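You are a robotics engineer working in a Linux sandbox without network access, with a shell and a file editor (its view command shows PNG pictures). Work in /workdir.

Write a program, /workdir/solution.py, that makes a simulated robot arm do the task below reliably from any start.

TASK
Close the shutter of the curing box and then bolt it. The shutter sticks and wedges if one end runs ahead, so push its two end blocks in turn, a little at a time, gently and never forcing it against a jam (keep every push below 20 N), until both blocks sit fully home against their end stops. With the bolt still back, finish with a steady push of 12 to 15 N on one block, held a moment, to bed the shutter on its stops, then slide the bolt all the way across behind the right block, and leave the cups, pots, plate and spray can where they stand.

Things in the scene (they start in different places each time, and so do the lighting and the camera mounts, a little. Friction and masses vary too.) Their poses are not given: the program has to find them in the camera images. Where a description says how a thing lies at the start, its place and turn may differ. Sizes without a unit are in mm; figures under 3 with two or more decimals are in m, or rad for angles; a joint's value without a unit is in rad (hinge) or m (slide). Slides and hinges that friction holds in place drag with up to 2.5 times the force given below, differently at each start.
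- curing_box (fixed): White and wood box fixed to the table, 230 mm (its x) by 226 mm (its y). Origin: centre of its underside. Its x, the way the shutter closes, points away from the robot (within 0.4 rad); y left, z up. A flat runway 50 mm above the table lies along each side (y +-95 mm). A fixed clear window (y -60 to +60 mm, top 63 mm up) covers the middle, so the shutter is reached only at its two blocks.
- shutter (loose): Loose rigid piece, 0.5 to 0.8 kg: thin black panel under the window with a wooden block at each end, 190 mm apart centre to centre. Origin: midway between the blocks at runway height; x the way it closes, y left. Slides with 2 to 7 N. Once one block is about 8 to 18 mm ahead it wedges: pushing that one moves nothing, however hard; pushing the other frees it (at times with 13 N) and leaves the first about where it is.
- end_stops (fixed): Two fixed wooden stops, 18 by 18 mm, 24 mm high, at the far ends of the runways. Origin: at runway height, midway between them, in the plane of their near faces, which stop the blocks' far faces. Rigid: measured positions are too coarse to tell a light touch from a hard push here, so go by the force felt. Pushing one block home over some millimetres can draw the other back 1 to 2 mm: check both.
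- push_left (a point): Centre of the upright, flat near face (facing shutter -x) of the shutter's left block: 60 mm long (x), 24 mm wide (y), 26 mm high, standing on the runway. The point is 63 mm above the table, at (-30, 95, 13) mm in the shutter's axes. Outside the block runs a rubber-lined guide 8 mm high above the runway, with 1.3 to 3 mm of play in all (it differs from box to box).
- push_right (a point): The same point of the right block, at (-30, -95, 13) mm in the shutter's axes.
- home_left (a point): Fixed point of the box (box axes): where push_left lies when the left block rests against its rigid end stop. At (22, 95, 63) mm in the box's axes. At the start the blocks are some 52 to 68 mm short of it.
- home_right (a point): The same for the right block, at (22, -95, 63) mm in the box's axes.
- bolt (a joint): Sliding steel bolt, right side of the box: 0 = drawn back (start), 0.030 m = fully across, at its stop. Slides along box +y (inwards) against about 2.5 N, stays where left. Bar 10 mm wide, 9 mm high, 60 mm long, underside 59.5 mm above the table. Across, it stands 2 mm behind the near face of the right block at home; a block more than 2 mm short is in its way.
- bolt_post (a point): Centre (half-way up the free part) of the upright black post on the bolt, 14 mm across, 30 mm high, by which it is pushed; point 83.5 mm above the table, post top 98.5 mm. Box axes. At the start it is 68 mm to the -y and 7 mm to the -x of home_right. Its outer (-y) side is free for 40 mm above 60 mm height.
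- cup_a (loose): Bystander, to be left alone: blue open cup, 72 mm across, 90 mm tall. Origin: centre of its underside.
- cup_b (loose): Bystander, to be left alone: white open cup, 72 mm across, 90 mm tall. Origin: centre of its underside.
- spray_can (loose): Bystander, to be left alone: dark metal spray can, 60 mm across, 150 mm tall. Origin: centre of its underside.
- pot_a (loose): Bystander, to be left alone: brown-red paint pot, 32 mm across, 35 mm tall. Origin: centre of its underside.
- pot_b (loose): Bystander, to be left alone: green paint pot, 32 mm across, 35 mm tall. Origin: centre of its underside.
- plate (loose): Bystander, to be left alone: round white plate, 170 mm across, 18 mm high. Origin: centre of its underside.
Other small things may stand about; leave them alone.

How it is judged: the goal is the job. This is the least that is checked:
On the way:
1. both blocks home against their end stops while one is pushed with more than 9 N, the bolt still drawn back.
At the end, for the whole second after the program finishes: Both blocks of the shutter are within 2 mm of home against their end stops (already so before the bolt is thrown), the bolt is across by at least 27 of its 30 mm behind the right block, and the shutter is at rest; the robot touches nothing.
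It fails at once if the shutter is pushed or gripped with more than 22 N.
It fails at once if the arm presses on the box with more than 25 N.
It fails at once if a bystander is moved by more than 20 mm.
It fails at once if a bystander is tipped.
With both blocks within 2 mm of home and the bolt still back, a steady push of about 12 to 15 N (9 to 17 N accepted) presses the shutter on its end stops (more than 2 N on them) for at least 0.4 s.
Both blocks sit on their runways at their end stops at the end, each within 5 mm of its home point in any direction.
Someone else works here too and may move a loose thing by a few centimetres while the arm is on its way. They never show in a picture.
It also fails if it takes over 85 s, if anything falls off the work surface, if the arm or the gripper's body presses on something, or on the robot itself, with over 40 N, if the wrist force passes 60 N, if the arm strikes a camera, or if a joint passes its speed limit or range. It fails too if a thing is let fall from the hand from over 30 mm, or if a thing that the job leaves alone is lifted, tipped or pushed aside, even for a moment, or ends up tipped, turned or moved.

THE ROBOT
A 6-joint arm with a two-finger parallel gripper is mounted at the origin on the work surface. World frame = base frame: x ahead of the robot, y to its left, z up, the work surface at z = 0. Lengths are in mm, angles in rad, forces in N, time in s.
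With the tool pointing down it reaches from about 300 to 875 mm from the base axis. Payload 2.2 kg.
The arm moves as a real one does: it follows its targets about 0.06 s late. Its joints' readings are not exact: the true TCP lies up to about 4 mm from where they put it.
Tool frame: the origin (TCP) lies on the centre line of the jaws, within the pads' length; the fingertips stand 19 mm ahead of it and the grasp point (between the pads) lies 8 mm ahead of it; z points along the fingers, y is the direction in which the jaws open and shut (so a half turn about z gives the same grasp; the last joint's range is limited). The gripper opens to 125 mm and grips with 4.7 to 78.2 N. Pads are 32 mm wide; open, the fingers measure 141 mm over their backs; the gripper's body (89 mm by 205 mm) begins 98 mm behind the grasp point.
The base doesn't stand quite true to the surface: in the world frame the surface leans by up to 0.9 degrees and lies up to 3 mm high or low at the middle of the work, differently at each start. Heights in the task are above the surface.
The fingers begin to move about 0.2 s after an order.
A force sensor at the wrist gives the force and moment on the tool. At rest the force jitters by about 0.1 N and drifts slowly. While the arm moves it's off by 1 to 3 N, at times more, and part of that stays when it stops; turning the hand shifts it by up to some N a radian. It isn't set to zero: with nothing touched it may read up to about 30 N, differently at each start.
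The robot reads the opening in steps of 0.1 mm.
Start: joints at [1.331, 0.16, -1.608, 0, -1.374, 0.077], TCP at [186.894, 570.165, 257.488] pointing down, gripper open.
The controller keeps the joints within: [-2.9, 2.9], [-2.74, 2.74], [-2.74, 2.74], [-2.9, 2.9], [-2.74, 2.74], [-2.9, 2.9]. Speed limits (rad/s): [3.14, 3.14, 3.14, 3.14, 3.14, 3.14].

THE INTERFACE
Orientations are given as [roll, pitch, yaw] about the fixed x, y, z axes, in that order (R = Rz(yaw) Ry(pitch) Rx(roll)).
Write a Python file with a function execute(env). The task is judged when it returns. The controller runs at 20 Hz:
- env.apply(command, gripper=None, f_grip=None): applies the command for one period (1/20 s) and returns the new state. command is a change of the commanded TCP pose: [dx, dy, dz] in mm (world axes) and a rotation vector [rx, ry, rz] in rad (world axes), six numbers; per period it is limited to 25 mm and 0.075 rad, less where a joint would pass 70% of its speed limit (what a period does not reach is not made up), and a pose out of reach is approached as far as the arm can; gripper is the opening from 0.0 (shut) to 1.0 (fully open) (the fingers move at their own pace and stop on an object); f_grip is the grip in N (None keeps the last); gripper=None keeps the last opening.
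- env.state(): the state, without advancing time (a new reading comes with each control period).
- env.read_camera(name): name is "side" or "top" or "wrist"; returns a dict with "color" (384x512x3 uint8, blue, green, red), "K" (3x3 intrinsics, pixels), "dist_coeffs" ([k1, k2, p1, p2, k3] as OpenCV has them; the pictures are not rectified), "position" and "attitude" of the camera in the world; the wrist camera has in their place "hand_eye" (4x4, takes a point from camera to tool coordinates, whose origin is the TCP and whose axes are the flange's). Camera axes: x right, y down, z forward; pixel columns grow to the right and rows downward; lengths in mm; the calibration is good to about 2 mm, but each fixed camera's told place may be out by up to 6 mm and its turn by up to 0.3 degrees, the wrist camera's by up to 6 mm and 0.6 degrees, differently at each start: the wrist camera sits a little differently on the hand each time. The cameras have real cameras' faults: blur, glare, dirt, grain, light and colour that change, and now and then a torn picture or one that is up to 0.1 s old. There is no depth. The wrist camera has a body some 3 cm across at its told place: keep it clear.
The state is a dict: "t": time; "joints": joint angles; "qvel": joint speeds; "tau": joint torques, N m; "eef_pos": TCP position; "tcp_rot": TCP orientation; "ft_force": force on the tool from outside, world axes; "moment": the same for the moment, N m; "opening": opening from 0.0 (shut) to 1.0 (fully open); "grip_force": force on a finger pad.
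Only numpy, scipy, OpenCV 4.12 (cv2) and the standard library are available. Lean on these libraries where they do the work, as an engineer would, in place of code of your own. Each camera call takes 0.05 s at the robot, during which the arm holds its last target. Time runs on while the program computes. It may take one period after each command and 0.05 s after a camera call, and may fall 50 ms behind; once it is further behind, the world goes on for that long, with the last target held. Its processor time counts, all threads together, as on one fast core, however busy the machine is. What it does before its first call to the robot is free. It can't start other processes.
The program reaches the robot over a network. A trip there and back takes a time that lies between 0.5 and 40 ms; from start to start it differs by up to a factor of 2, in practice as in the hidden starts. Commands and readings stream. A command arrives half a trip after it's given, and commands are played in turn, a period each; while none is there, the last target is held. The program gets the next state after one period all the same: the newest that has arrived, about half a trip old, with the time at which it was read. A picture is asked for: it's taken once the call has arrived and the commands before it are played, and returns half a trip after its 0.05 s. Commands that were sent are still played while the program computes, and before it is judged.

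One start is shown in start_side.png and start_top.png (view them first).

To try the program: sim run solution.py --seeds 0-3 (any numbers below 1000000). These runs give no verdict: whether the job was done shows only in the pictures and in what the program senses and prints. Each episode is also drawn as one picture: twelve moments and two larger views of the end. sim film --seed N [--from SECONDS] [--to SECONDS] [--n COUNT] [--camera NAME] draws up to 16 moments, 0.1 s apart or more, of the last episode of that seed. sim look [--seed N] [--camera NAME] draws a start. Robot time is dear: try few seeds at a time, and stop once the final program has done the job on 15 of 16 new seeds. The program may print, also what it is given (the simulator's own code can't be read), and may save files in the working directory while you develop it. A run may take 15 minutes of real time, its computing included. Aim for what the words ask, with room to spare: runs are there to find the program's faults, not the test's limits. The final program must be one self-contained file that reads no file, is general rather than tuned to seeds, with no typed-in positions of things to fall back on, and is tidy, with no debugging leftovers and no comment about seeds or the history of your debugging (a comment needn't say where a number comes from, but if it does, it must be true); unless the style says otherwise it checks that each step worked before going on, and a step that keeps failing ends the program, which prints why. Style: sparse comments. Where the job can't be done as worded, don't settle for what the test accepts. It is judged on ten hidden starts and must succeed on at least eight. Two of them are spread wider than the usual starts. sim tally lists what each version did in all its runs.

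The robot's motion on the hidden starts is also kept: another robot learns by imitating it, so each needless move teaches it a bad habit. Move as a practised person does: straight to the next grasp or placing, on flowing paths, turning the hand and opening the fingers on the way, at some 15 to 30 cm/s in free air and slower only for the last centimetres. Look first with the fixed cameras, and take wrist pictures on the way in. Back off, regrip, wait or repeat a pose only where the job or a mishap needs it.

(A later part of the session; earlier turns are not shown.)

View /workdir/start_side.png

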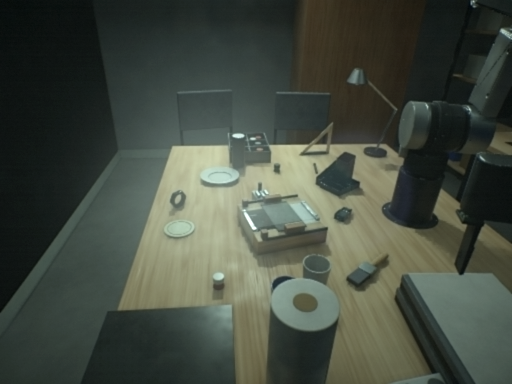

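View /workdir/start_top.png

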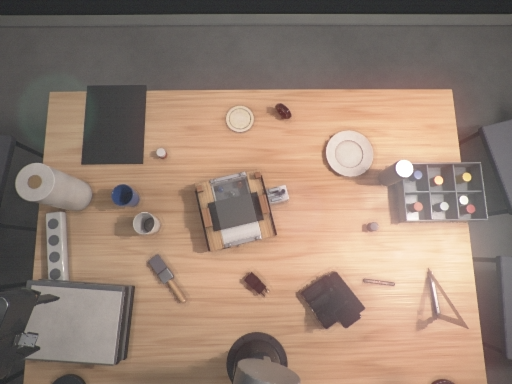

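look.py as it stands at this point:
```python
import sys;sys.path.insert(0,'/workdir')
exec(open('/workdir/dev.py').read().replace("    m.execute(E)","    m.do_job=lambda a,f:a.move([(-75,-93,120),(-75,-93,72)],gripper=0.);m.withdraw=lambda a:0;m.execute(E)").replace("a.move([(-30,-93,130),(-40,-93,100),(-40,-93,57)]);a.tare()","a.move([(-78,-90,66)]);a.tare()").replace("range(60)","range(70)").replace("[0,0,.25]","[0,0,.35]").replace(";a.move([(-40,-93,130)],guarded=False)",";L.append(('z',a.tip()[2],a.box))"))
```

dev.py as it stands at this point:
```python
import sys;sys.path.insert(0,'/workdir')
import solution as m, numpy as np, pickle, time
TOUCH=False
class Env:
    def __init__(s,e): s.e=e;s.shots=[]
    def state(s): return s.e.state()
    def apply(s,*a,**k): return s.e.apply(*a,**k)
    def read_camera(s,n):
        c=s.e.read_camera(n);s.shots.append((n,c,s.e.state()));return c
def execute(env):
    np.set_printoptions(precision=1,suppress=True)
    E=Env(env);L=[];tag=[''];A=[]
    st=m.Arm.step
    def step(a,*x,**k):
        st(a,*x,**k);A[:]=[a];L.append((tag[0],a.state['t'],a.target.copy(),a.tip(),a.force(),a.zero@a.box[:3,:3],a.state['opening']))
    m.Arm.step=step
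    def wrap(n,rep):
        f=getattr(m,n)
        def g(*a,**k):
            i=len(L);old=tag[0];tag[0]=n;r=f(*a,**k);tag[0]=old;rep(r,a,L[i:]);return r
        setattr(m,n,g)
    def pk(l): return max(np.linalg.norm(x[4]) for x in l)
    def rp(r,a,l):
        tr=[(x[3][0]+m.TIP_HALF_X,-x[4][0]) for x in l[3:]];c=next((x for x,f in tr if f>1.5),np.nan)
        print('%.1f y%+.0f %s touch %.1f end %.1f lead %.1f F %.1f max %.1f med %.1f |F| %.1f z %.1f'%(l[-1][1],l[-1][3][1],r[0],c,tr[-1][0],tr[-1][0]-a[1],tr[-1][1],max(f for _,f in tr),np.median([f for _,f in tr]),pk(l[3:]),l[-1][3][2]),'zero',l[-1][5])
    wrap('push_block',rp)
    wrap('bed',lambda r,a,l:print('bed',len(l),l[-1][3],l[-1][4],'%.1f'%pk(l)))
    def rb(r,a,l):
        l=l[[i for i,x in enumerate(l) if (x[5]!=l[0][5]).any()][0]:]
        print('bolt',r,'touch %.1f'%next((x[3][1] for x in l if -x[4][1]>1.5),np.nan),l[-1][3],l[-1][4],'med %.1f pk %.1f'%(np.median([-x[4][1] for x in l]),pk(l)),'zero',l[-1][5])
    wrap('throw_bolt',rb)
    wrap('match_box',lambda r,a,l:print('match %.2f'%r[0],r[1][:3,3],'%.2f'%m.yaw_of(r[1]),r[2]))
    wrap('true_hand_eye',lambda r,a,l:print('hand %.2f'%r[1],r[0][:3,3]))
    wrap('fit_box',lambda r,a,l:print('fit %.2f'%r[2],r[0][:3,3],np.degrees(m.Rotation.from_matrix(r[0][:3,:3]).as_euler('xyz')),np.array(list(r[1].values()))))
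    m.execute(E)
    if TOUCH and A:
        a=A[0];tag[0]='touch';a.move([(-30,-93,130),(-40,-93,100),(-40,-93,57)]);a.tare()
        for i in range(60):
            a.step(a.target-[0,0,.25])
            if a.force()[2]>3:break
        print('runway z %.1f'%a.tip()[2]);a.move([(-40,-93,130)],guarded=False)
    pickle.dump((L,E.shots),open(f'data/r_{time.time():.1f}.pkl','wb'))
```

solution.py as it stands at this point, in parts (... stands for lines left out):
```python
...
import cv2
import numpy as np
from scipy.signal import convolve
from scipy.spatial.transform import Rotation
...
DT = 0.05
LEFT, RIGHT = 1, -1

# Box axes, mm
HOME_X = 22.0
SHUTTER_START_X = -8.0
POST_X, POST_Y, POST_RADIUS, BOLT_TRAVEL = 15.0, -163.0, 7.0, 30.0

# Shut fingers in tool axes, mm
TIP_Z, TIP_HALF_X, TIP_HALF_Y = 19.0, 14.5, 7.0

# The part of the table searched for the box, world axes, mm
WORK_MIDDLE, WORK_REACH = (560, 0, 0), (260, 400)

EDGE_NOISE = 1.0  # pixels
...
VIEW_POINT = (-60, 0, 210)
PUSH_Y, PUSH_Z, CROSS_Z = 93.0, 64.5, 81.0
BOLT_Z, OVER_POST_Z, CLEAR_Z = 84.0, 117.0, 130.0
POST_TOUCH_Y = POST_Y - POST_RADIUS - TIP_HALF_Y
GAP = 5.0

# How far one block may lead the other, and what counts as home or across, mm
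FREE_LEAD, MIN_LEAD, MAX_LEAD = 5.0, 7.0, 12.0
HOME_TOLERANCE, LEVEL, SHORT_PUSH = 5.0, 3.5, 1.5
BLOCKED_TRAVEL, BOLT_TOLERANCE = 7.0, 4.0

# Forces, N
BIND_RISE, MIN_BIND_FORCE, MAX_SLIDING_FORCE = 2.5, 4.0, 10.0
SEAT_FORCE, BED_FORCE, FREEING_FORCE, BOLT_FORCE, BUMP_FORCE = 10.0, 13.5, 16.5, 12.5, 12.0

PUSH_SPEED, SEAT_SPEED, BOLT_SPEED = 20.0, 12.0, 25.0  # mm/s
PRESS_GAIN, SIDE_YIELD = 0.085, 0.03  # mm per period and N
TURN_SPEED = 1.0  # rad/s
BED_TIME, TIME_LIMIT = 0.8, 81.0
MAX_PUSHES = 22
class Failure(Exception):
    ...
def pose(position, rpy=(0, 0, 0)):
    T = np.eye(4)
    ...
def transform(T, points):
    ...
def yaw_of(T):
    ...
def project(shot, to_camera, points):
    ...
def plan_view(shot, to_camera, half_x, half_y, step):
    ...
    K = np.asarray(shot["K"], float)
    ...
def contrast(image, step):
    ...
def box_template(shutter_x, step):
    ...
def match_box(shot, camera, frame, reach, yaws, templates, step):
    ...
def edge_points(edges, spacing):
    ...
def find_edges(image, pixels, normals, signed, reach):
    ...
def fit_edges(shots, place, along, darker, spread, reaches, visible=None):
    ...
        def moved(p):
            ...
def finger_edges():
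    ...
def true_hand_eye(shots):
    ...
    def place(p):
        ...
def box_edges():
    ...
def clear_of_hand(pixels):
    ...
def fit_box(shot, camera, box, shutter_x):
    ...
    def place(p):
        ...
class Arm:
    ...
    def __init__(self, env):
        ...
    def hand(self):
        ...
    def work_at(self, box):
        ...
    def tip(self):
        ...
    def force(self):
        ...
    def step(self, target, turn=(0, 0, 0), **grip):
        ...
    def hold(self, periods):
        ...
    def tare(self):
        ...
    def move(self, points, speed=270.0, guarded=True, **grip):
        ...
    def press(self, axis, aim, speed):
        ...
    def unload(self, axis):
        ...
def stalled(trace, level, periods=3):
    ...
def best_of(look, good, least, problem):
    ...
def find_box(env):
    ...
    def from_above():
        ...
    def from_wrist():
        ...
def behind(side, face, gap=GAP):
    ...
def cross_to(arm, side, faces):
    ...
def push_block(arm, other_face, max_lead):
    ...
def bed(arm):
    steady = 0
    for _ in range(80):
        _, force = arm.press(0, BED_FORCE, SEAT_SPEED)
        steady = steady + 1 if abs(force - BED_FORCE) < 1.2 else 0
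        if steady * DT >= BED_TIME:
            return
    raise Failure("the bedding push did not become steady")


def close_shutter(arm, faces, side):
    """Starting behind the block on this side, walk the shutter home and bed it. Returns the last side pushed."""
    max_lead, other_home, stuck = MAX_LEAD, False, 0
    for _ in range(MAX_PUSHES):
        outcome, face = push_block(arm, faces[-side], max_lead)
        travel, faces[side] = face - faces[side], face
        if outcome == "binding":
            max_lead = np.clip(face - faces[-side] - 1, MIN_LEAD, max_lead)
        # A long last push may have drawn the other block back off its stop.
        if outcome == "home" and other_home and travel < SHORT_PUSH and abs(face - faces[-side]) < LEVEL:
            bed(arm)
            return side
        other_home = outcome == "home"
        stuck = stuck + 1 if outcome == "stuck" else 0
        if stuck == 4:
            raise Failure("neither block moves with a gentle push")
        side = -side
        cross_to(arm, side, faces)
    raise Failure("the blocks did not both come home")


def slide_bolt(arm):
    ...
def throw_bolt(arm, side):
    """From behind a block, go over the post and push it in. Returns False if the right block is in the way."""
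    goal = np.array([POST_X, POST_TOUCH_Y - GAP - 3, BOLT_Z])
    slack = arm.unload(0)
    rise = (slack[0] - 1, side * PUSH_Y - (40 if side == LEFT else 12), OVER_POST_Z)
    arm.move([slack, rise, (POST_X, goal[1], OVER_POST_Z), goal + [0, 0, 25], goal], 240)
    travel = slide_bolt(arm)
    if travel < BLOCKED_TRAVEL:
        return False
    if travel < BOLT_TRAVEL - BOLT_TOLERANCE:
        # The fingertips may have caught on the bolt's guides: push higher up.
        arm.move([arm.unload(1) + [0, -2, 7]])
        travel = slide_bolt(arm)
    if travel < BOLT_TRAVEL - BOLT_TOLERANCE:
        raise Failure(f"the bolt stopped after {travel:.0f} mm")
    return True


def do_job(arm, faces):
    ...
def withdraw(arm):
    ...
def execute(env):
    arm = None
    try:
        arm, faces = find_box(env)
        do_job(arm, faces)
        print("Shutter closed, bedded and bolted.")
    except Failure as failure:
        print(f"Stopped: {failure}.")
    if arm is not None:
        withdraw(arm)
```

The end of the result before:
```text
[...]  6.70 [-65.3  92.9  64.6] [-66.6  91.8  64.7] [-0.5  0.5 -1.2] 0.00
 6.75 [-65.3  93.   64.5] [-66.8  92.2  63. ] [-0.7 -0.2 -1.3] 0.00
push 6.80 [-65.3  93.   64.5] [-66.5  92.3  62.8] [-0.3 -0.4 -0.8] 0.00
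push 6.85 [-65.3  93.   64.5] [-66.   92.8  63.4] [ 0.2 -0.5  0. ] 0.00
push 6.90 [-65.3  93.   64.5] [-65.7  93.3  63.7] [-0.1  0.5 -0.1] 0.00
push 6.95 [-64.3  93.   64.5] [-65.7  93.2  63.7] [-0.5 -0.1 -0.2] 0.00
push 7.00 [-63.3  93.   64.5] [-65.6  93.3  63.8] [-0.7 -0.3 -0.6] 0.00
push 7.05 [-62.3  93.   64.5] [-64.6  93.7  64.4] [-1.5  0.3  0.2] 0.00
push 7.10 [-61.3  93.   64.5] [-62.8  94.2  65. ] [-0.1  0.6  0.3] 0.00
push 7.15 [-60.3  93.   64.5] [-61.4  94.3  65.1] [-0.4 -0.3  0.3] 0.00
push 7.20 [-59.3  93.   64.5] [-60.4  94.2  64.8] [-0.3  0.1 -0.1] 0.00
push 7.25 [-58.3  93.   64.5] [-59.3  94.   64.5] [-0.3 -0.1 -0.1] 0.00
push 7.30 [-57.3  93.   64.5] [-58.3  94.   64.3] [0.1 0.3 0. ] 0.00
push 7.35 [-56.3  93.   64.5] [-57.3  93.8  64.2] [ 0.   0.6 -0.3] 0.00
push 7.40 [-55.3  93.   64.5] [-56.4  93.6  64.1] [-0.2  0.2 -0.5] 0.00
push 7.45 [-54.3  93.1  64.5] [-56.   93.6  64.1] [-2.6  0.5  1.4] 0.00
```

```bash
cd /workdir; python3 - <<'E'
s=open('solution.py').read()
def rep(a,b):
    global s
    assert s.count(a)==1,a
    s=s.replace(a,b)
rep("BOLT_TOLERANCE = 7.0, 4.0","BOLT_TOLERANCE = 7.0, 3.0")
rep('''        if steady * DT >= BED_TIME:
            return
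''','''        if steady * DT >= BED_TIME:
            return force
''')
rep('''            bed(arm)
''','''            print(f"Blocks felt {faces[LEFT] - HOME_X:+.1f} and {faces[RIGHT] - HOME_X:+.1f} mm from home "
                  f"after {count} pushes; bedded with {bed(arm):.1f} N.")
''')
rep('''            print(f"Blocks felt''','''            force = bed(arm)
            print(f"Blocks felt''');rep("{bed(arm):.1f}","{force:.1f}")
rep("for _ in range(MAX_PUSHES)","for count in range(1, MAX_PUSHES + 1)")
rep('''mm")
    return True''','''mm")
    print(f"Bolt at its stop after {travel:.1f} mm.")
    return True''')
rep('''        print("Shutter closed, bedded and bolted.")\n''','')
rep("# Shut fingers in tool axes, mm","# Shut fingers: tip ahead of the TCP, half length and half thickness at the tip, mm")
open('solution.py','w').write(s)
E
cat > rec.py <<'E'
exec(open('/workdir/dev.py').read().replace("    m.execute(E)","""    real=m.close_shutter;n=[0]
    def cs(a,f,s):
        n[0]+=1
        if n[0]==1: return s
        m.BOLT_Z=71.;return real(a,f,s)
    m.close_shutter=cs;wrap('slide_bolt',lambda r,a,l:print('slide',r,l[-1][3],pk(l[3:])));m.execute(E)"""))
E
sim run rec.py --seeds 11; sed -n '1,48p;245,500p' solution.py
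```

```text
seed 11: ran (11.75 s, 0.17 s of it while the program computed)
  peaks (forces smoothed over 0.04 s; joint_speed as a share of its limit): {'wrist_N': 11.68, 'joint_speed': 0.18}
  printed:
    match 0.66 [568.  48.   0.] -0.36 -8.0
    hand 1.00 [  78.6  -22.1 -185.8]
    match 0.58 [569.8  44.1   0. ] -0.40 -2
    fit 0.76 [570.8  44.4  -3. ] [  0.1  -0.  -21.7] [-34.9 -35.4]
    slide 10.112094109288705 [  15.4 -166.9   84.1] 11.482075725922462
    slide 10.5274658404187 [  15.4 -166.5   91.7] 11.492275470818544
    Stopped: the bolt stopped after 11 mm.
seed 11 drawn, picture: /workdir/pics/film_14_11.png
1 run
"""Close the curing box's shutter by pushing its two blocks in turn, bed it on its stops, throw the bolt."""
import cv2
import numpy as np
from scipy.signal import convolve
from scipy.spatial.transform import Rotation

cv2.setNumThreads(1)

DT = 0.05
LEFT, RIGHT = 1, -1

# Box axes, mm
HOME_X = 22.0
SHUTTER_START_X = -8.0
POST_X, POST_Y, POST_RADIUS, BOLT_TRAVEL = 15.0, -163.0, 7.0, 30.0

# Shut fingers: tip ahead of the TCP, half length and half thickness at the tip, mm
TIP_Z, TIP_HALF_X, TIP_HALF_Y = 19.0, 14.5, 7.0

# The part of the table searched for the box, world axes, mm
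WORK_MIDDLE, WORK_REACH = (560, 0, 0), (260, 400)

EDGE_NOISE = 1.0  # pixels

# Fingertip places in box axes, mm
VIEW_POINT = (-60, 0, 210)
PUSH_Y, PUSH_Z, CROSS_Z = 93.0, 64.5, 81.0
BOLT_Z, OVER_POST_Z, CLEAR_Z = 84.0, 117.0, 130.0
POST_TOUCH_Y = POST_Y - POST_RADIUS - TIP_HALF_Y
GAP = 5.0

# How far one block may lead the other, and what counts as home or across, mm
FREE_LEAD, MIN_LEAD, MAX_LEAD = 5.0, 7.0, 12.0
HOME_TOLERANCE, LEVEL, SHORT_PUSH = 5.0, 3.5, 1.5
BLOCKED_TRAVEL, BOLT_TOLERANCE = 7.0, 3.0

# Forces, N
BIND_RISE, MIN_BIND_FORCE, MAX_SLIDING_FORCE = 2.5, 4.0, 10.0
SEAT_FORCE, BED_FORCE, FREEING_FORCE, BOLT_FORCE, BUMP_FORCE = 10.0, 13.5, 16.5, 12.5, 12.0

PUSH_SPEED, SEAT_SPEED, BOLT_SPEED = 20.0, 12.0, 25.0  # mm/s
PRESS_GAIN, SIDE_YIELD = 0.085, 0.03  # mm per period and N
TURN_SPEED = 1.0  # rad/s
BED_TIME, TIME_LIMIT = 0.8, 81.0
MAX_PUSHES = 22


class Failure(Exception):
        return to_camera @ pose(p[:3], p[3:6]), moved

    spread = np.array([5, 5, 4, .006, .006, .03, 5, 4])
    p, agree = fit_edges([shot], place, along, darker, spread, (7, 5, 3, 2, 2), clear_of_hand)
    seen = clear_of_hand(project(shot, *place(p)))
    faces = {side: shutter_x + p[6] + side * p[7] - 30 for side in (LEFT, RIGHT)}
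    return box @ pose(p[:3], p[3:6]), faces, min(agree[seen & slides].mean(), agree[seen & ~slides].mean())


# ---------------------------------------------------------------- motion

class Arm:
    """Moves the midpoint of the fingertips, in the axes of the box."""

    def __init__(self, env):
        self.env = env
        self.state = env.state()
        self.forces = [np.array(self.state["ft_force"], float)]
        self.zero = self.forces[0]
        self.box = np.eye(4)

    def hand(self):
        return pose(self.state["eef_pos"], self.state["tcp_rot"])

    def work_at(self, box):
        """Take up new box axes; the arm must be at rest."""
        self.box = box
        self.target = self.tip()
        self.attitude = Rotation.from_euler("xyz", self.state["tcp_rot"])

    def tip(self):
        return transform(np.linalg.inv(self.box), self.state["eef_pos"]) - [0, 0, TIP_Z]

    def force(self):
        return (self.forces[-1] - self.zero) @ self.box[:3, :3]

    def step(self, target, turn=(0, 0, 0), **grip):
        self.state = self.env.apply(np.r_[self.box[:3, :3] @ (target - self.target), turn], **grip)
        self.target = np.array(target, float)
        self.forces.append(np.array(self.state["ft_force"], float))

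    def hold(self, periods):
        for _ in range(periods):
            self.step(self.target)

    def tare(self):
        self.hold(3)
        self.zero = np.mean(self.forces[-2:], 0)

    def move(self, points, speed=270.0, guarded=True, **grip):
        """One smooth sweep, rounding off the points on the way, with the hand turning square to the box."""
        points = np.vstack([self.target, *points])
        square = Rotation.from_euler("xyz", [np.pi, 0, yaw_of(self.box)])
        turn = (square * self.attitude.inv()).as_rotvec()
        least = max(0.15, np.linalg.norm(turn) / TURN_SPEED)
        steps = []
        for leg in np.diff(points, axis=0):
            periods = int(np.ceil(max(np.linalg.norm(leg) / speed, least) / DT))
            steps += [leg / periods] * periods
        steps = np.c_[steps, np.tile(turn / len(steps), (len(steps), 1))]
        window = np.hanning(10)[1:-1, None]
        for i, change in enumerate(convolve(steps, window / window.sum(), method="direct")):
            self.step(self.target + change[:3], change[3:], **grip)
            if guarded and i > 9 and min(np.linalg.norm(self.forces[-2:] - self.zero, axis=1)) > BUMP_FORCE:
                raise Failure("the hand met something on its way")
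        self.attitude = square

    def press(self, axis, aim, speed):
        """One period of pushing along a box axis, slowing as the force nears aim and yielding sideways."""
        force = self.force()
        change = SIDE_YIELD * np.clip(force, -8, 8)
        change[axis] = np.clip(PRESS_GAIN * (aim + force[axis]), -speed * DT, speed * DT)
        self.step(self.target + change)
        if self.state["t"] > TIME_LIMIT:
            raise Failure("out of time")
        return self.tip()[axis], -self.force()[axis]

    def unload(self, axis):
        """Start easing off a push. Returns the target at which the fingers stand just clear."""
        slack = self.target.copy()
        slack[axis] = self.tip()[axis] - 3
        for _ in range(int(np.clip(-self.force()[axis] / 3, 0, 4))):
            self.step(self.target + 0.2 * (slack - self.target))
        return slack


def stalled(trace, level, periods=3):
    """Whether a push, traced as (place, force), is above this force and has all but stopped moving."""
    return (len(trace) > periods and min(force for _, force in trace[-periods:]) > level
            and trace[-1][0] - trace[-1 - periods][0] < 0.45)


# ---------------------------------------------------------------- the job

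def best_of(look, good, least, problem):
    """Retake a poor picture. look() returns (quality, result)."""
    tries = []
    while len(tries) < 3 and not any(quality >= good for quality, _ in tries):
        tries.append(look())
    quality, result = max(tries, key=lambda attempt: attempt[0])
    if quality < least:
        raise Failure(f"{problem} (match {quality:.2f})")
    return result


def find_box(env):
    """Go to the box. Returns the arm, working in the box's axes, and the x of each block's near face."""
    coarse = {SHUTTER_START_X: box_template(SHUTTER_START_X, 4)}
    fine = {x: box_template(x, 3) for x in range(-44, 41, 6)}

    def from_above():
        shot = env.read_camera("top")
        score, box, _ = match_box(shot, pose(shot["position"], shot["attitude"]), pose(WORK_MIDDLE), WORK_REACH,
                                  np.arange(-0.66, 0.67, 0.06), coarse, 4)
        return score, box

    def from_wrist():
        shots.append(env.read_camera("wrist"))
        hand_eye, fingers_found = true_hand_eye(shots)
        camera = arm.hand() @ hand_eye
        _, box, shutter_x = match_box(shots[-1], camera, arm.box, (30, 30), (-0.04, 0, 0.04), fine, 3)
        box, faces, box_found = fit_box(shots[-1], camera, box, shutter_x)
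        return min(fingers_found, box_found), (box, faces)

    shots = [env.read_camera("wrist")]
    rough = best_of(from_above, 0.45, 0.3, "the box was not found in the top picture")
    arm = Arm(env)
    arm.work_at(rough)
    arm.move([VIEW_POINT], guarded=False)
    arm.hold(2)
    arm.tare()
    box, faces = best_of(from_wrist, 0.7, 0.35, "the box or the fingers were not made out in the wrist picture")
    arm.work_at(box)
    return arm, faces


def behind(side, face, gap=GAP):
    return np.array([face - TIP_HALF_X - gap, side * PUSH_Y, PUSH_Z])


def cross_to(arm, side, faces):
    """From behind one block, over the window, to behind the other."""
    slack, goal = arm.unload(0), behind(side, faces[side])
    arm.move([slack, (slack[0] - 1, -side * (PUSH_Y - 17), CROSS_Z), (min(slack[0], goal[0]), 0, CROSS_Z),
              (goal[0], side * (PUSH_Y - 17), CROSS_Z), goal])


def push_block(arm, other_face, max_lead):
    """Push until the block leads by max_lead, starts to bind or is home.

    Returns which ("ahead", "binding", "home" or "stuck") and the x of its near face.
    """
    arm.tare()
    trace, face = [], arm.tip()[0] + TIP_HALF_X
    while len(trace) < 200:
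        near_home = face > HOME_X - HOME_TOLERANCE
        seating = near_home and face > other_face - LEVEL
        x, force = arm.press(0, BED_FORCE if seating else FREEING_FORCE, SEAT_SPEED if near_home else PUSH_SPEED)
        face = x + TIP_HALF_X
        trace.append((face, force))
        lead = face - other_face
        if face > HOME_X + 2 * HOME_TOLERANCE:
            raise Failure("the fingers passed the home point without meeting a block")
        if lead > FREE_LEAD:
            sliding = [f for at, f in trace if at > other_face - 2]
            if force > min(np.median(sliding) + BIND_RISE, MAX_SLIDING_FORCE) and force > MIN_BIND_FORCE:
                return "binding", face
            if lead > max_lead and not near_home:
                return "ahead", face
        elif seating:
            if stalled(trace, SEAT_FORCE):
                return "home", face
        elif stalled(trace, FREEING_FORCE - 1.5, 10):
            break
    return "stuck", face


def bed(arm):
    steady = 0
    for _ in range(80):
        _, force = arm.press(0, BED_FORCE, SEAT_SPEED)
        steady = steady + 1 if abs(force - BED_FORCE) < 1.2 else 0
        if steady * DT >= BED_TIME:
            return force
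    raise Failure("the bedding push did not become steady")


def close_shutter(arm, faces, side):
    """Starting behind the block on this side, walk the shutter home and bed it. Returns the last side pushed."""
    max_lead, other_home, stuck = MAX_LEAD, False, 0
    for count in range(1, MAX_PUSHES + 1):
        outcome, face = push_block(arm, faces[-side], max_lead)
        travel, faces[side] = face - faces[side], face
        if outcome == "binding":
            max_lead = np.clip(face - faces[-side] - 1, MIN_LEAD, max_lead)
        # A long last push may have drawn the other block back off its stop.
        if outcome == "home" and other_home and travel < SHORT_PUSH and abs(face - faces[-side]) < LEVEL:
            force = bed(arm)
            print(f"Blocks felt {faces[LEFT] - HOME_X:+.1f} and {faces[RIGHT] - HOME_X:+.1f} mm from home "
                  f"after {count} pushes; bedded with {force:.1f} N.")
            return side
        other_home = outcome == "home"
        stuck = stuck + 1 if outcome == "stuck" else 0
        if stuck == 4:
            raise Failure("neither block moves with a gentle push")
        side = -side
        cross_to(arm, side, faces)
    raise Failure("the blocks did not both come home")


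def slide_bolt(arm):
    """Push the post until it stops. Returns how far the bolt has gone."""
    arm.tare()
    trace, travel = [], 0.0
    while not stalled(trace, BOLT_FORCE - 2):
        y, force = arm.press(1, BOLT_FORCE, SEAT_SPEED if travel > BOLT_TRAVEL - 5 else BOLT_SPEED)
        travel = y - POST_TOUCH_Y
        trace.append((travel, force))
        if travel > BOLT_TRAVEL + 8 or len(trace) > 160:
            raise Failure("the bolt's stop was not felt")
    return travel


def throw_bolt(arm, side):
    """From behind a block, go over the post and push it in. Returns False if the right block is in the way."""
    goal = np.array([POST_X, POST_TOUCH_Y - GAP - 3, BOLT_Z])
    slack = arm.unload(0)
    rise = (slack[0] - 1, side * PUSH_Y - (40 if side == LEFT else 12), OVER_POST_Z)
    arm.move([slack, rise, (POST_X, goal[1], OVER_POST_Z), goal + [0, 0, 25], goal], 240)
    travel = slide_bolt(arm)
    if travel < BLOCKED_TRAVEL:
        return False
    if travel < BOLT_TRAVEL - BOLT_TOLERANCE:
        # The fingertips may have caught on the bolt's guides: push higher up.
        arm.move([arm.unload(1) + [0, -2, 7]])
        travel = slide_bolt(arm)
    if travel < BOLT_TRAVEL - BOLT_TOLERANCE:
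        raise Failure(f"the bolt stopped after {travel:.0f} mm")
    print(f"Bolt at its stop after {travel:.1f} mm.")
    return True


def do_job(arm, faces):
    side = LEFT if faces[LEFT] < faces[RIGHT] - 3 else RIGHT
    goal = behind(side, faces[side], GAP + 2)
    arm.move([goal + [0, 0, 45], goal], 190, gripper=0.0, f_grip=40)
    if arm.state["opening"] > 0.03:
        raise Failure("the fingers did not shut")
    if throw_bolt(arm, close_shutter(arm, faces, side)):
        return
    slack, goal = arm.unload(1), behind(RIGHT, faces[RIGHT], GAP + 4)
    arm.move([slack, (*slack[:2], CLEAR_Z), (*goal[:2], CLEAR_Z), goal], 190)
    if not throw_bolt(arm, close_shutter(arm, faces, RIGHT)):
        raise Failure("the right block stays in the bolt's way")
```

```bash
cd /workdir; sed -i 's/BOLT_TOLERANCE = 7.0, 3.0/BOLT_TOLERANCE = 14.0, 3.0/' solution.py; sed -i 's/BOLT_Z=71./BOLT_Z=69./' rec.py; sim run rec.py --seeds 11 | cut -c1-130
```

```text
seed 11: ran (43.5 s, 0.17 s of it while the program computed)
  peaks (forces smoothed over 0.04 s; joint_speed as a share of its limit): {'wrist_N': 12.69, 'joint_speed': 0.18}
  printed:
    match 0.66 [568.  48.   0.] -0.36 -8.0
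    hand 1.00 [  78.6  -22.1 -185.8]
    match 0.58 [569.8  44.1   0. ] -0.40 -2
    fit 0.76 [570.8  44.4  -3. ] [  0.1  -0.  -21.7] [-34.9 -35.4]
    slide 10.112094109288705 [  15.4 -166.9   84.1] 11.482075725922462
    bolt False touch -175.0 [  15.4 -166.9   84.1] [  0.3 -11.4   0. ] med 6.5 pk 11.5 zero [-8.7  1.8 -5.3]
    11.5 y-95 binding touch -35.9 end -22.5 lead 12.4 F 8.6 max 8.6 med 5.0 |F| 9.9 z 64.3 zero [-8.5  2.1 -5.1]
    14.6 y+94 binding touch -36.1 end -14.6 lead 7.9 F 5.7 max 10.1 med 1.8 |F| 12.4 z 65.1 zero [-9.1  1.8 -5.1]
    17.3 y-93 ahead touch -20.3 end -7.2 lead 7.4 F 1.9 max 2.3 med 1.2 |F| 2.9 z 64.3 zero [-8.9  1.9 -5.7]
    19.9 y+94 ahead touch -12.0 end 0.0 lead 7.2 F 1.5 max 4.3 med 1.5 |F| 4.8 z 64.3 zero [-8.8  1.9 -5.2]
    22.5 y-93 ahead touch -4.0 end 7.1 lead 7.1 F 1.7 max 2.2 med 1.2 |F| 2.5 z 64.2 zero [-8.9  2.  -5.5]
    25.1 y+94 ahead touch 3.1 end 14.6 lead 7.5 F 1.6 max 3.6 med 1.5 |F| 4.3 z 64.4 zero [-8.9  2.1 -5.5]
    27.9 y-93 binding touch 9.3 end 21.0 lead 6.4 F 5.4 max 5.4 med 1.1 |F| 6.3 z 64.2 zero [-8.9  1.6 -5.5]
    30.6 y+94 home touch 18.0 end 21.3 lead 0.3 F 10.8 max 10.8 med 2.0 |F| 12.0 z 64.7 zero [-8.6  1.9 -5.4]
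    33.2 y-92 home touch 21.1 end 21.3 lead 0.0 F 10.4 max 10.7 med 3.5 |F| 12.5 z 64.2 zero [-8.8  1.7 -5.7]
    bed 31 [  7.  -91.7  64.4] [-13.2   0.9   0.7] 13.3
    Blocks felt -0.7 and -0.7 mm from home after 9 pushes; bedded with 13.2 N.
    slide 17.347560239563506 [  15.5 -159.7   68.9] 11.549683243183303
    slide 31.73570998975805 [  15.6 -145.3   76.4] 11.446844869830919
    Bolt at its stop after 31.7 mm.
    bolt True touch -169.8 [  15.6 -145.3   76.4] [  1.3 -11.4   0.4] med 6.2 pk 11.9 zero [-9.4  1.7 -6. ]
seed 11 drawn, picture: /workdir/pics/film_15_11.png
1 run
```

```bash
cd /workdir; sim run solution.py --seeds 100-107
```

```text
seed 100: ran (35.46 s)
  peaks (forces smoothed over 0.04 s; joint_speed as a share of its limit): {'wrist_N': 12.92, 'joint_speed': 0.18}
  printed:
    Blocks felt -0.7 and -0.4 mm from home after 9 pushes; bedded with 13.1 N.
    Bolt at its stop after 31.6 mm.
seed 101: ran (32.28 s)
  peaks (forces smoothed over 0.04 s; joint_speed as a share of its limit): {'wrist_N': 12.76, 'joint_speed': 0.19}
  printed:
    Blocks felt -0.4 and -0.2 mm from home after 7 pushes; bedded with 13.1 N.
    Bolt at its stop after 30.3 mm.
seed 102: ran (35.58 s)
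  peaks (forces smoothed over 0.04 s; joint_speed as a share of its limit): {'wrist_N': 12.97, 'joint_speed': 0.2}
  printed:
    Blocks felt +0.1 and -0.6 mm from home after 9 pushes; bedded with 13.3 N.
    Bolt at its stop after 31.3 mm.
seed 103: ran (40.31 s)
  peaks (forces smoothed over 0.04 s; joint_speed as a share of its limit): {'wrist_N': 13.07, 'joint_speed': 0.19}
  printed:
    Blocks felt -0.4 and +0.6 mm from home after 11 pushes; bedded with 13.2 N.
    Bolt at its stop after 30.5 mm.
seed 104: ran (34.37 s)
  peaks (forces smoothed over 0.04 s; joint_speed as a share of its limit): {'wrist_N': 12.84, 'joint_speed': 0.2}
  printed:
    Blocks felt -0.8 and -1.0 mm from home after 8 pushes; bedded with 13.2 N.
    Bolt at its stop after 31.1 mm.
seed 105: ran (40.64 s)
  peaks (forces smoothed over 0.04 s; joint_speed as a share of its limit): {'wrist_N': 12.99, 'joint_speed': 0.17}
  printed:
    Blocks felt -0.5 and -0.2 mm from home after 11 pushes; bedded with 12.9 N.
    Bolt at its stop after 31.1 mm.
seed 106: ran (35.78 s)
  peaks (forces smoothed over 0.04 s; joint_speed as a share of its limit): {'wrist_N': 12.96, 'joint_speed': 0.2}
  printed:
    Blocks felt -1.4 and -0.1 mm from home after 9 pushes; bedded with 12.8 N.
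    Bolt at its stop after 29.3 mm.
seed 107: ran (43.94 s)
  peaks (forces smoothed over 0.04 s; joint_speed as a share of its limit): {'wrist_N': 13.07, 'joint_speed': 0.22}
  printed:
    Blocks felt -0.8 and -0.2 mm from home after 12 pushes; bedded with 13.2 N.
    Bolt at its stop after 30.3 mm.
seed 100 drawn, picture: /workdir/pics/film_23_100.png
seed 101 drawn, picture: /workdir/pics/film_23_101.png
seed 102 drawn, picture: /workdir/pics/film_23_102.png
seed 103 drawn, picture: /workdir/pics/film_23_103.png
seed 104 drawn, picture: /workdir/pics/film_23_104.png
seed 105 drawn, picture: /workdir/pics/film_23_105.png
seed 106 drawn, picture: /workdir/pics/film_23_106.png
seed 107 drawn, picture: /workdir/pics/film_23_107.png
8 run
```

```bash
cd /workdir; sim run solution.py --seeds 108-115 | grep -v drawn; python3 -c "
import cv2,glob,numpy as np
I=[cv2.resize(cv2.imread(sorted(glob.glob(f'pics/film_*_{s}.png'))[-1])[675:],None,fx=.75,fy=.75,interpolation=cv2.INTER_AREA) for s in range(100,116)]
for k in (0,1): cv2.imwrite(f'/tmp/e{k}.png',np.vstack([np.hstack(I[i:i+2]) for i in range(8*k,8*k+8,2)]))"; sim tally
```

View /tmp/e0.png

View /tmp/e1.png

```text
seed 108: ran (40.11 s)
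  peaks (forces smoothed over 0.04 s; joint_speed as a share of its limit): {'wrist_N': 12.72, 'joint_speed': 0.18}
  printed:
    Blocks felt -1.6 and -1.0 mm from home after 11 pushes; bedded with 13.0 N.
    Bolt at its stop after 30.7 mm.
seed 109: ran (38.16 s)
  peaks (forces smoothed over 0.04 s; joint_speed as a share of its limit): {'wrist_N': 12.69, 'joint_speed': 0.22}
  printed:
    Blocks felt -1.1 and -0.5 mm from home after 10 pushes; bedded with 13.0 N.
    Bolt at its stop after 31.6 mm.
seed 110: ran (36.18 s)
  peaks (forces smoothed over 0.04 s; joint_speed as a share of its limit): {'wrist_N': 12.93, 'joint_speed': 0.23}
  printed:
    Blocks felt -1.0 and -0.1 mm from home after 8 pushes; bedded with 13.2 N.
    Bolt at its stop after 30.5 mm.
seed 111: ran (44.37 s)
  peaks (forces smoothed over 0.04 s; joint_speed as a share of its limit): {'wrist_N': 12.67, 'joint_speed': 0.21}
  printed:
    Blocks felt -0.7 and -0.6 mm from home after 12 pushes; bedded with 12.9 N.
    Bolt at its stop after 30.8 mm.
seed 112: ran (33.83 s)
  peaks (forces smoothed over 0.04 s; joint_speed as a share of its limit): {'wrist_N': 12.78, 'joint_speed': 0.18}
  printed:
    Blocks felt -1.2 and -2.2 mm from home after 8 pushes; bedded with 13.1 N.
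    Bolt at its stop after 31.4 mm.
seed 113: ran (35.44 s, 0.05 s of it while the program computed)
  peaks (forces smoothed over 0.04 s; joint_speed as a share of its limit): {'wrist_N': 13.09, 'joint_speed': 0.21}
  printed:
    Blocks felt +1.0 and +0.7 mm from home after 8 pushes; bedded with 13.3 N.
    Bolt at its stop after 30.6 mm.
seed 114: ran (35.43 s)
  peaks (forces smoothed over 0.04 s; joint_speed as a share of its limit): {'wrist_N': 12.75, 'joint_speed': 0.21}
  printed:
    Blocks felt -0.2 and -0.7 mm from home after 8 pushes; bedded with 13.2 N.
    Bolt at its stop after 30.4 mm.
seed 115: ran (40.35 s)
  peaks (forces smoothed over 0.04 s; joint_speed as a share of its limit): {'wrist_N': 12.94, 'joint_speed': 0.17}
  printed:
    Blocks felt -1.2 and -1.1 mm from home after 11 pushes; bedded with 13.1 N.
    Bolt at its stop after 30.2 mm.
8 run
version 1, grab.py: 1 runs, on seeds 1; peak wrist force 0 N, highest fall 0 mm, largest shift of a thing to be left alone 0 mm
version 2, ex1.py: 1 runs, on seeds 1; peak wrist force 2 N, highest fall 0 mm, largest shift of a thing to be left alone 0 mm
version 3, ex2.py: 1 runs, on seeds 2; peak wrist force 15 N, highest fall 0 mm, largest shift of a thing to be left alone 0 mm
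version 4, dev.py: 5 runs, on seeds 3-4,9-11; peak wrist force 16 N, highest fall 0 mm, largest shift of a thing to be left alone 0 mm
version 5, look.py: 1 runs, on seeds 11; peak wrist force 10 N, highest fall 0 mm, largest shift of a thing to be left alone 0 mm
version 6, dev.py: 4 runs, on seeds 5-7,11; peak wrist force 13 N, highest fall 0 mm, largest shift of a thing to be left alone 0 mm
version 7, rec.py: 1 runs, on seeds 11; peak wrist force 12 N, highest fall 0 mm, largest shift of a thing to be left alone 0 mm
version 8, rec.py: 1 runs, on seeds 11; peak wrist force 13 N, highest fall 0 mm, largest shift of a thing to be left alone 0 mm
version 9, solution.py as it stands: 16 runs, on seeds 100-115; peak wrist force 13 N, highest fall 0 mm, largest shift of a thing to be left alone 0 mm
```

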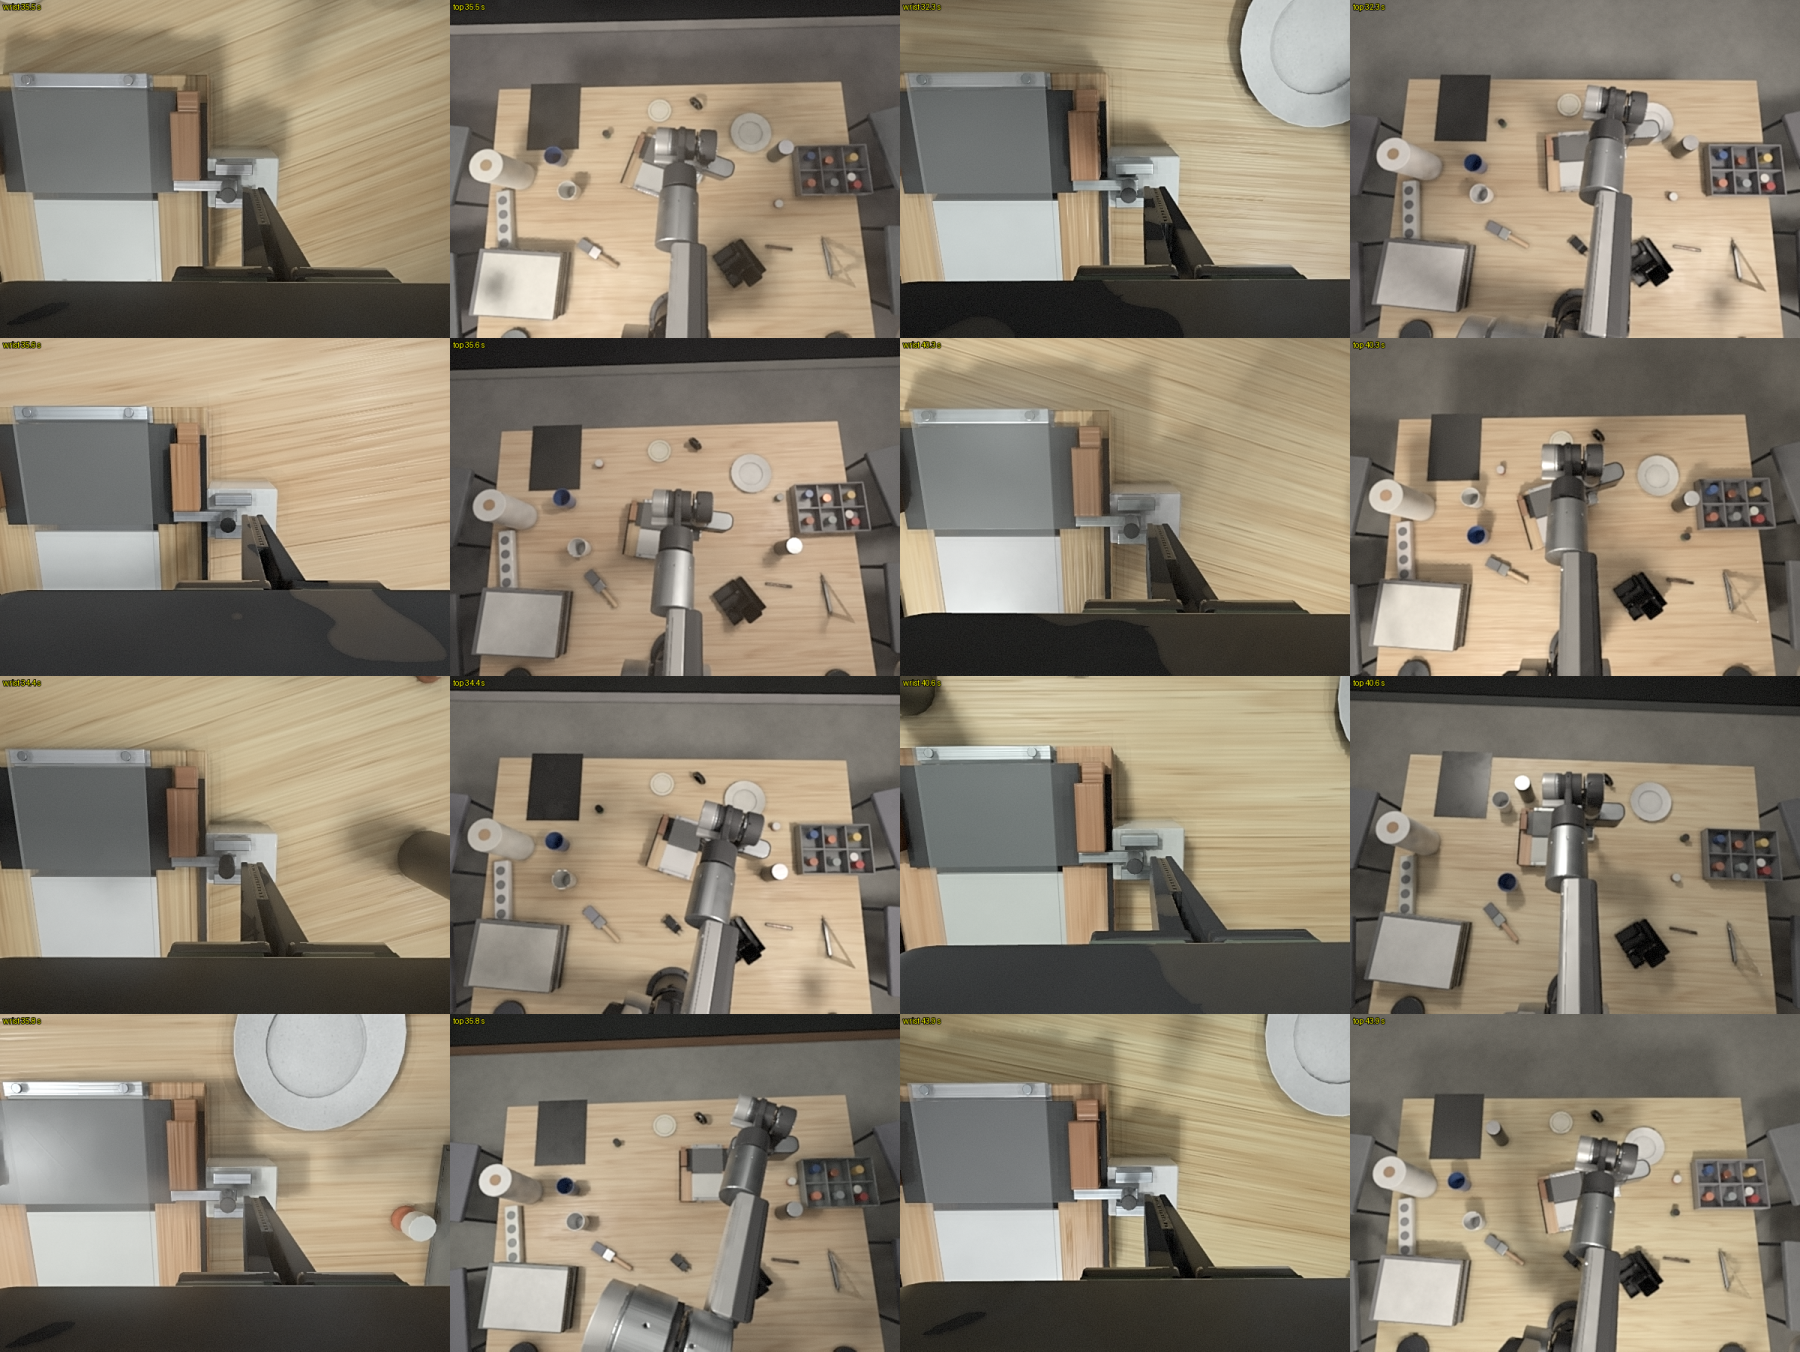

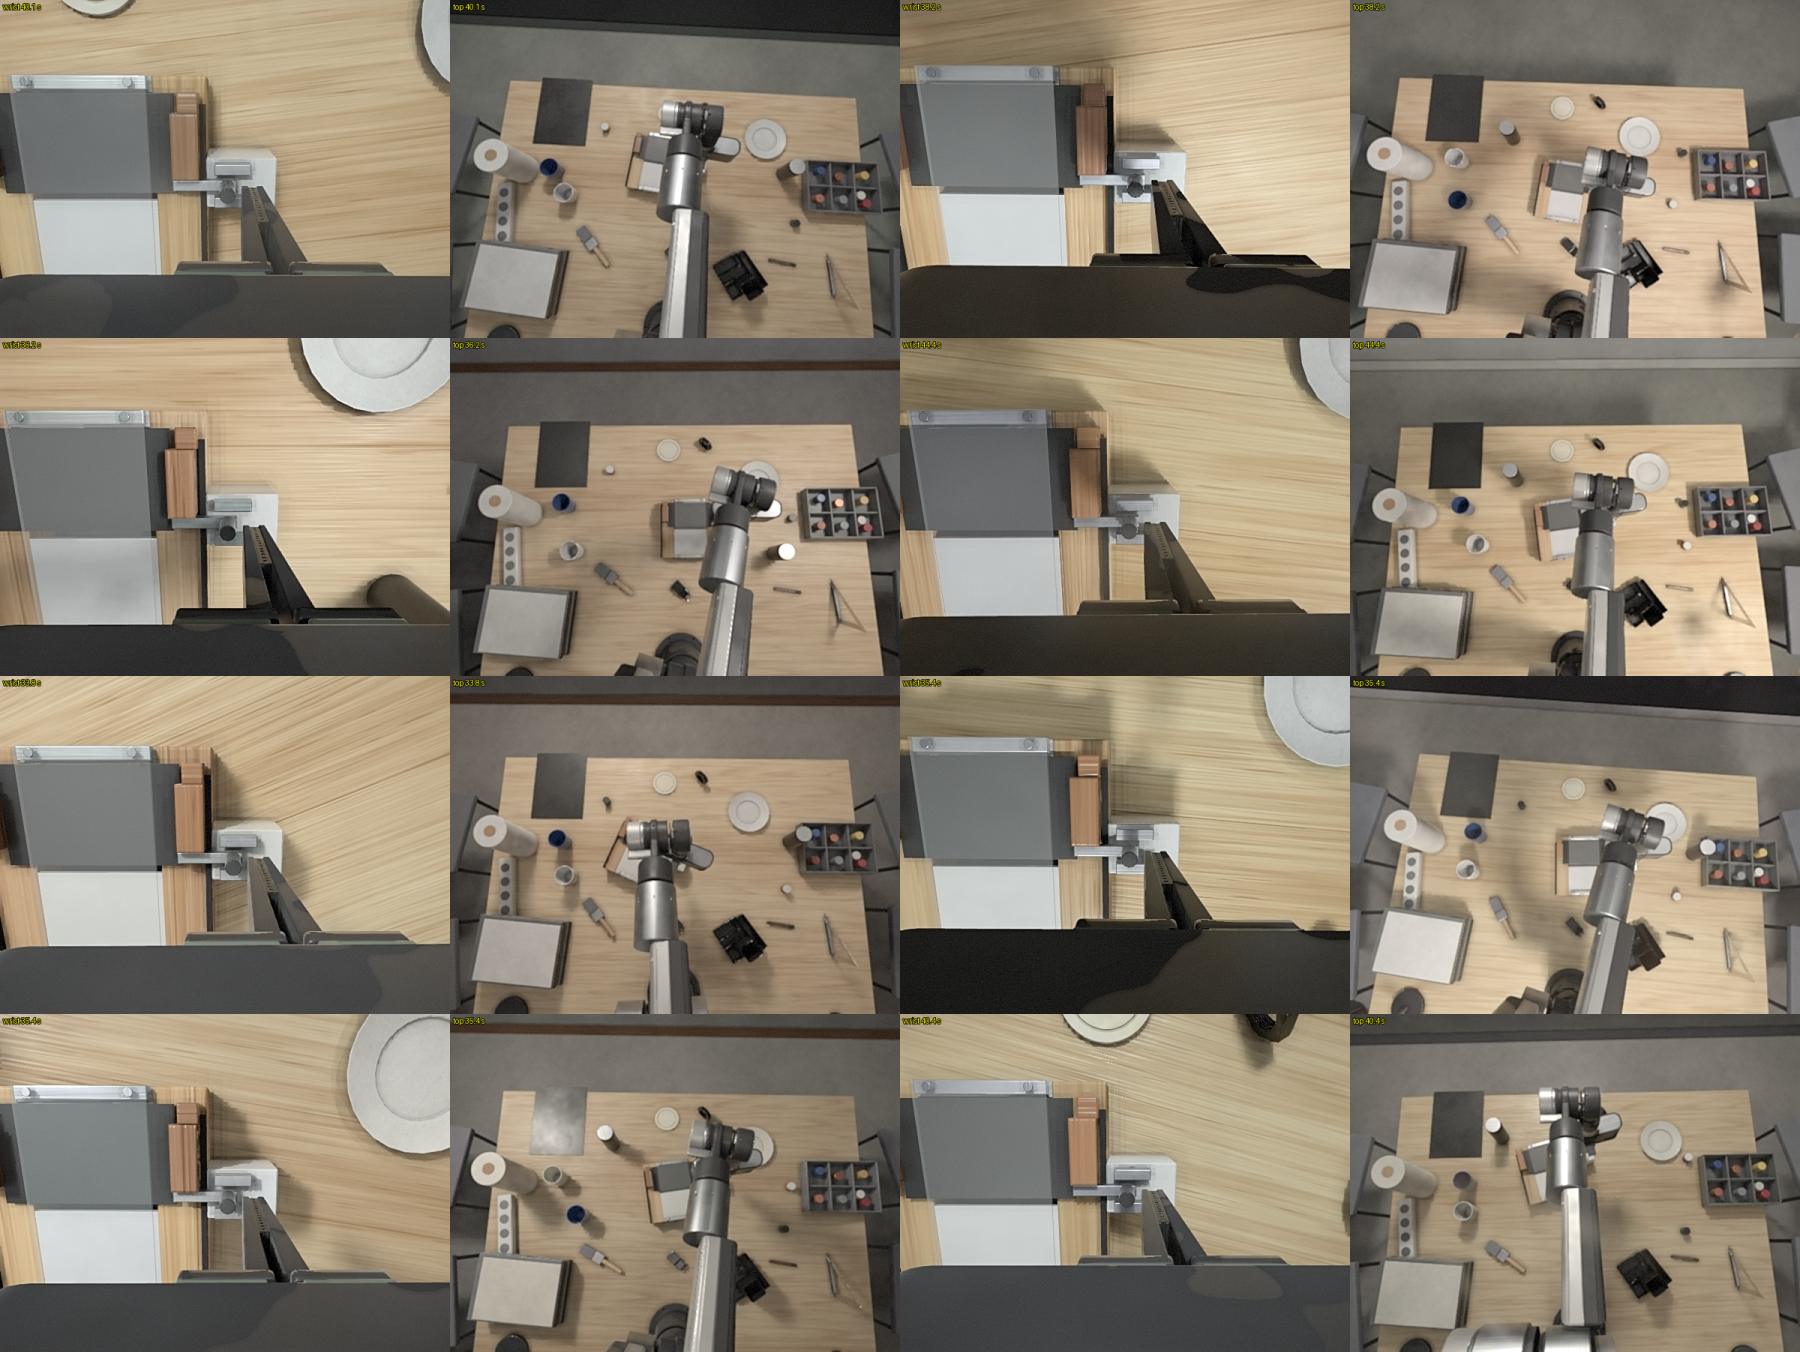

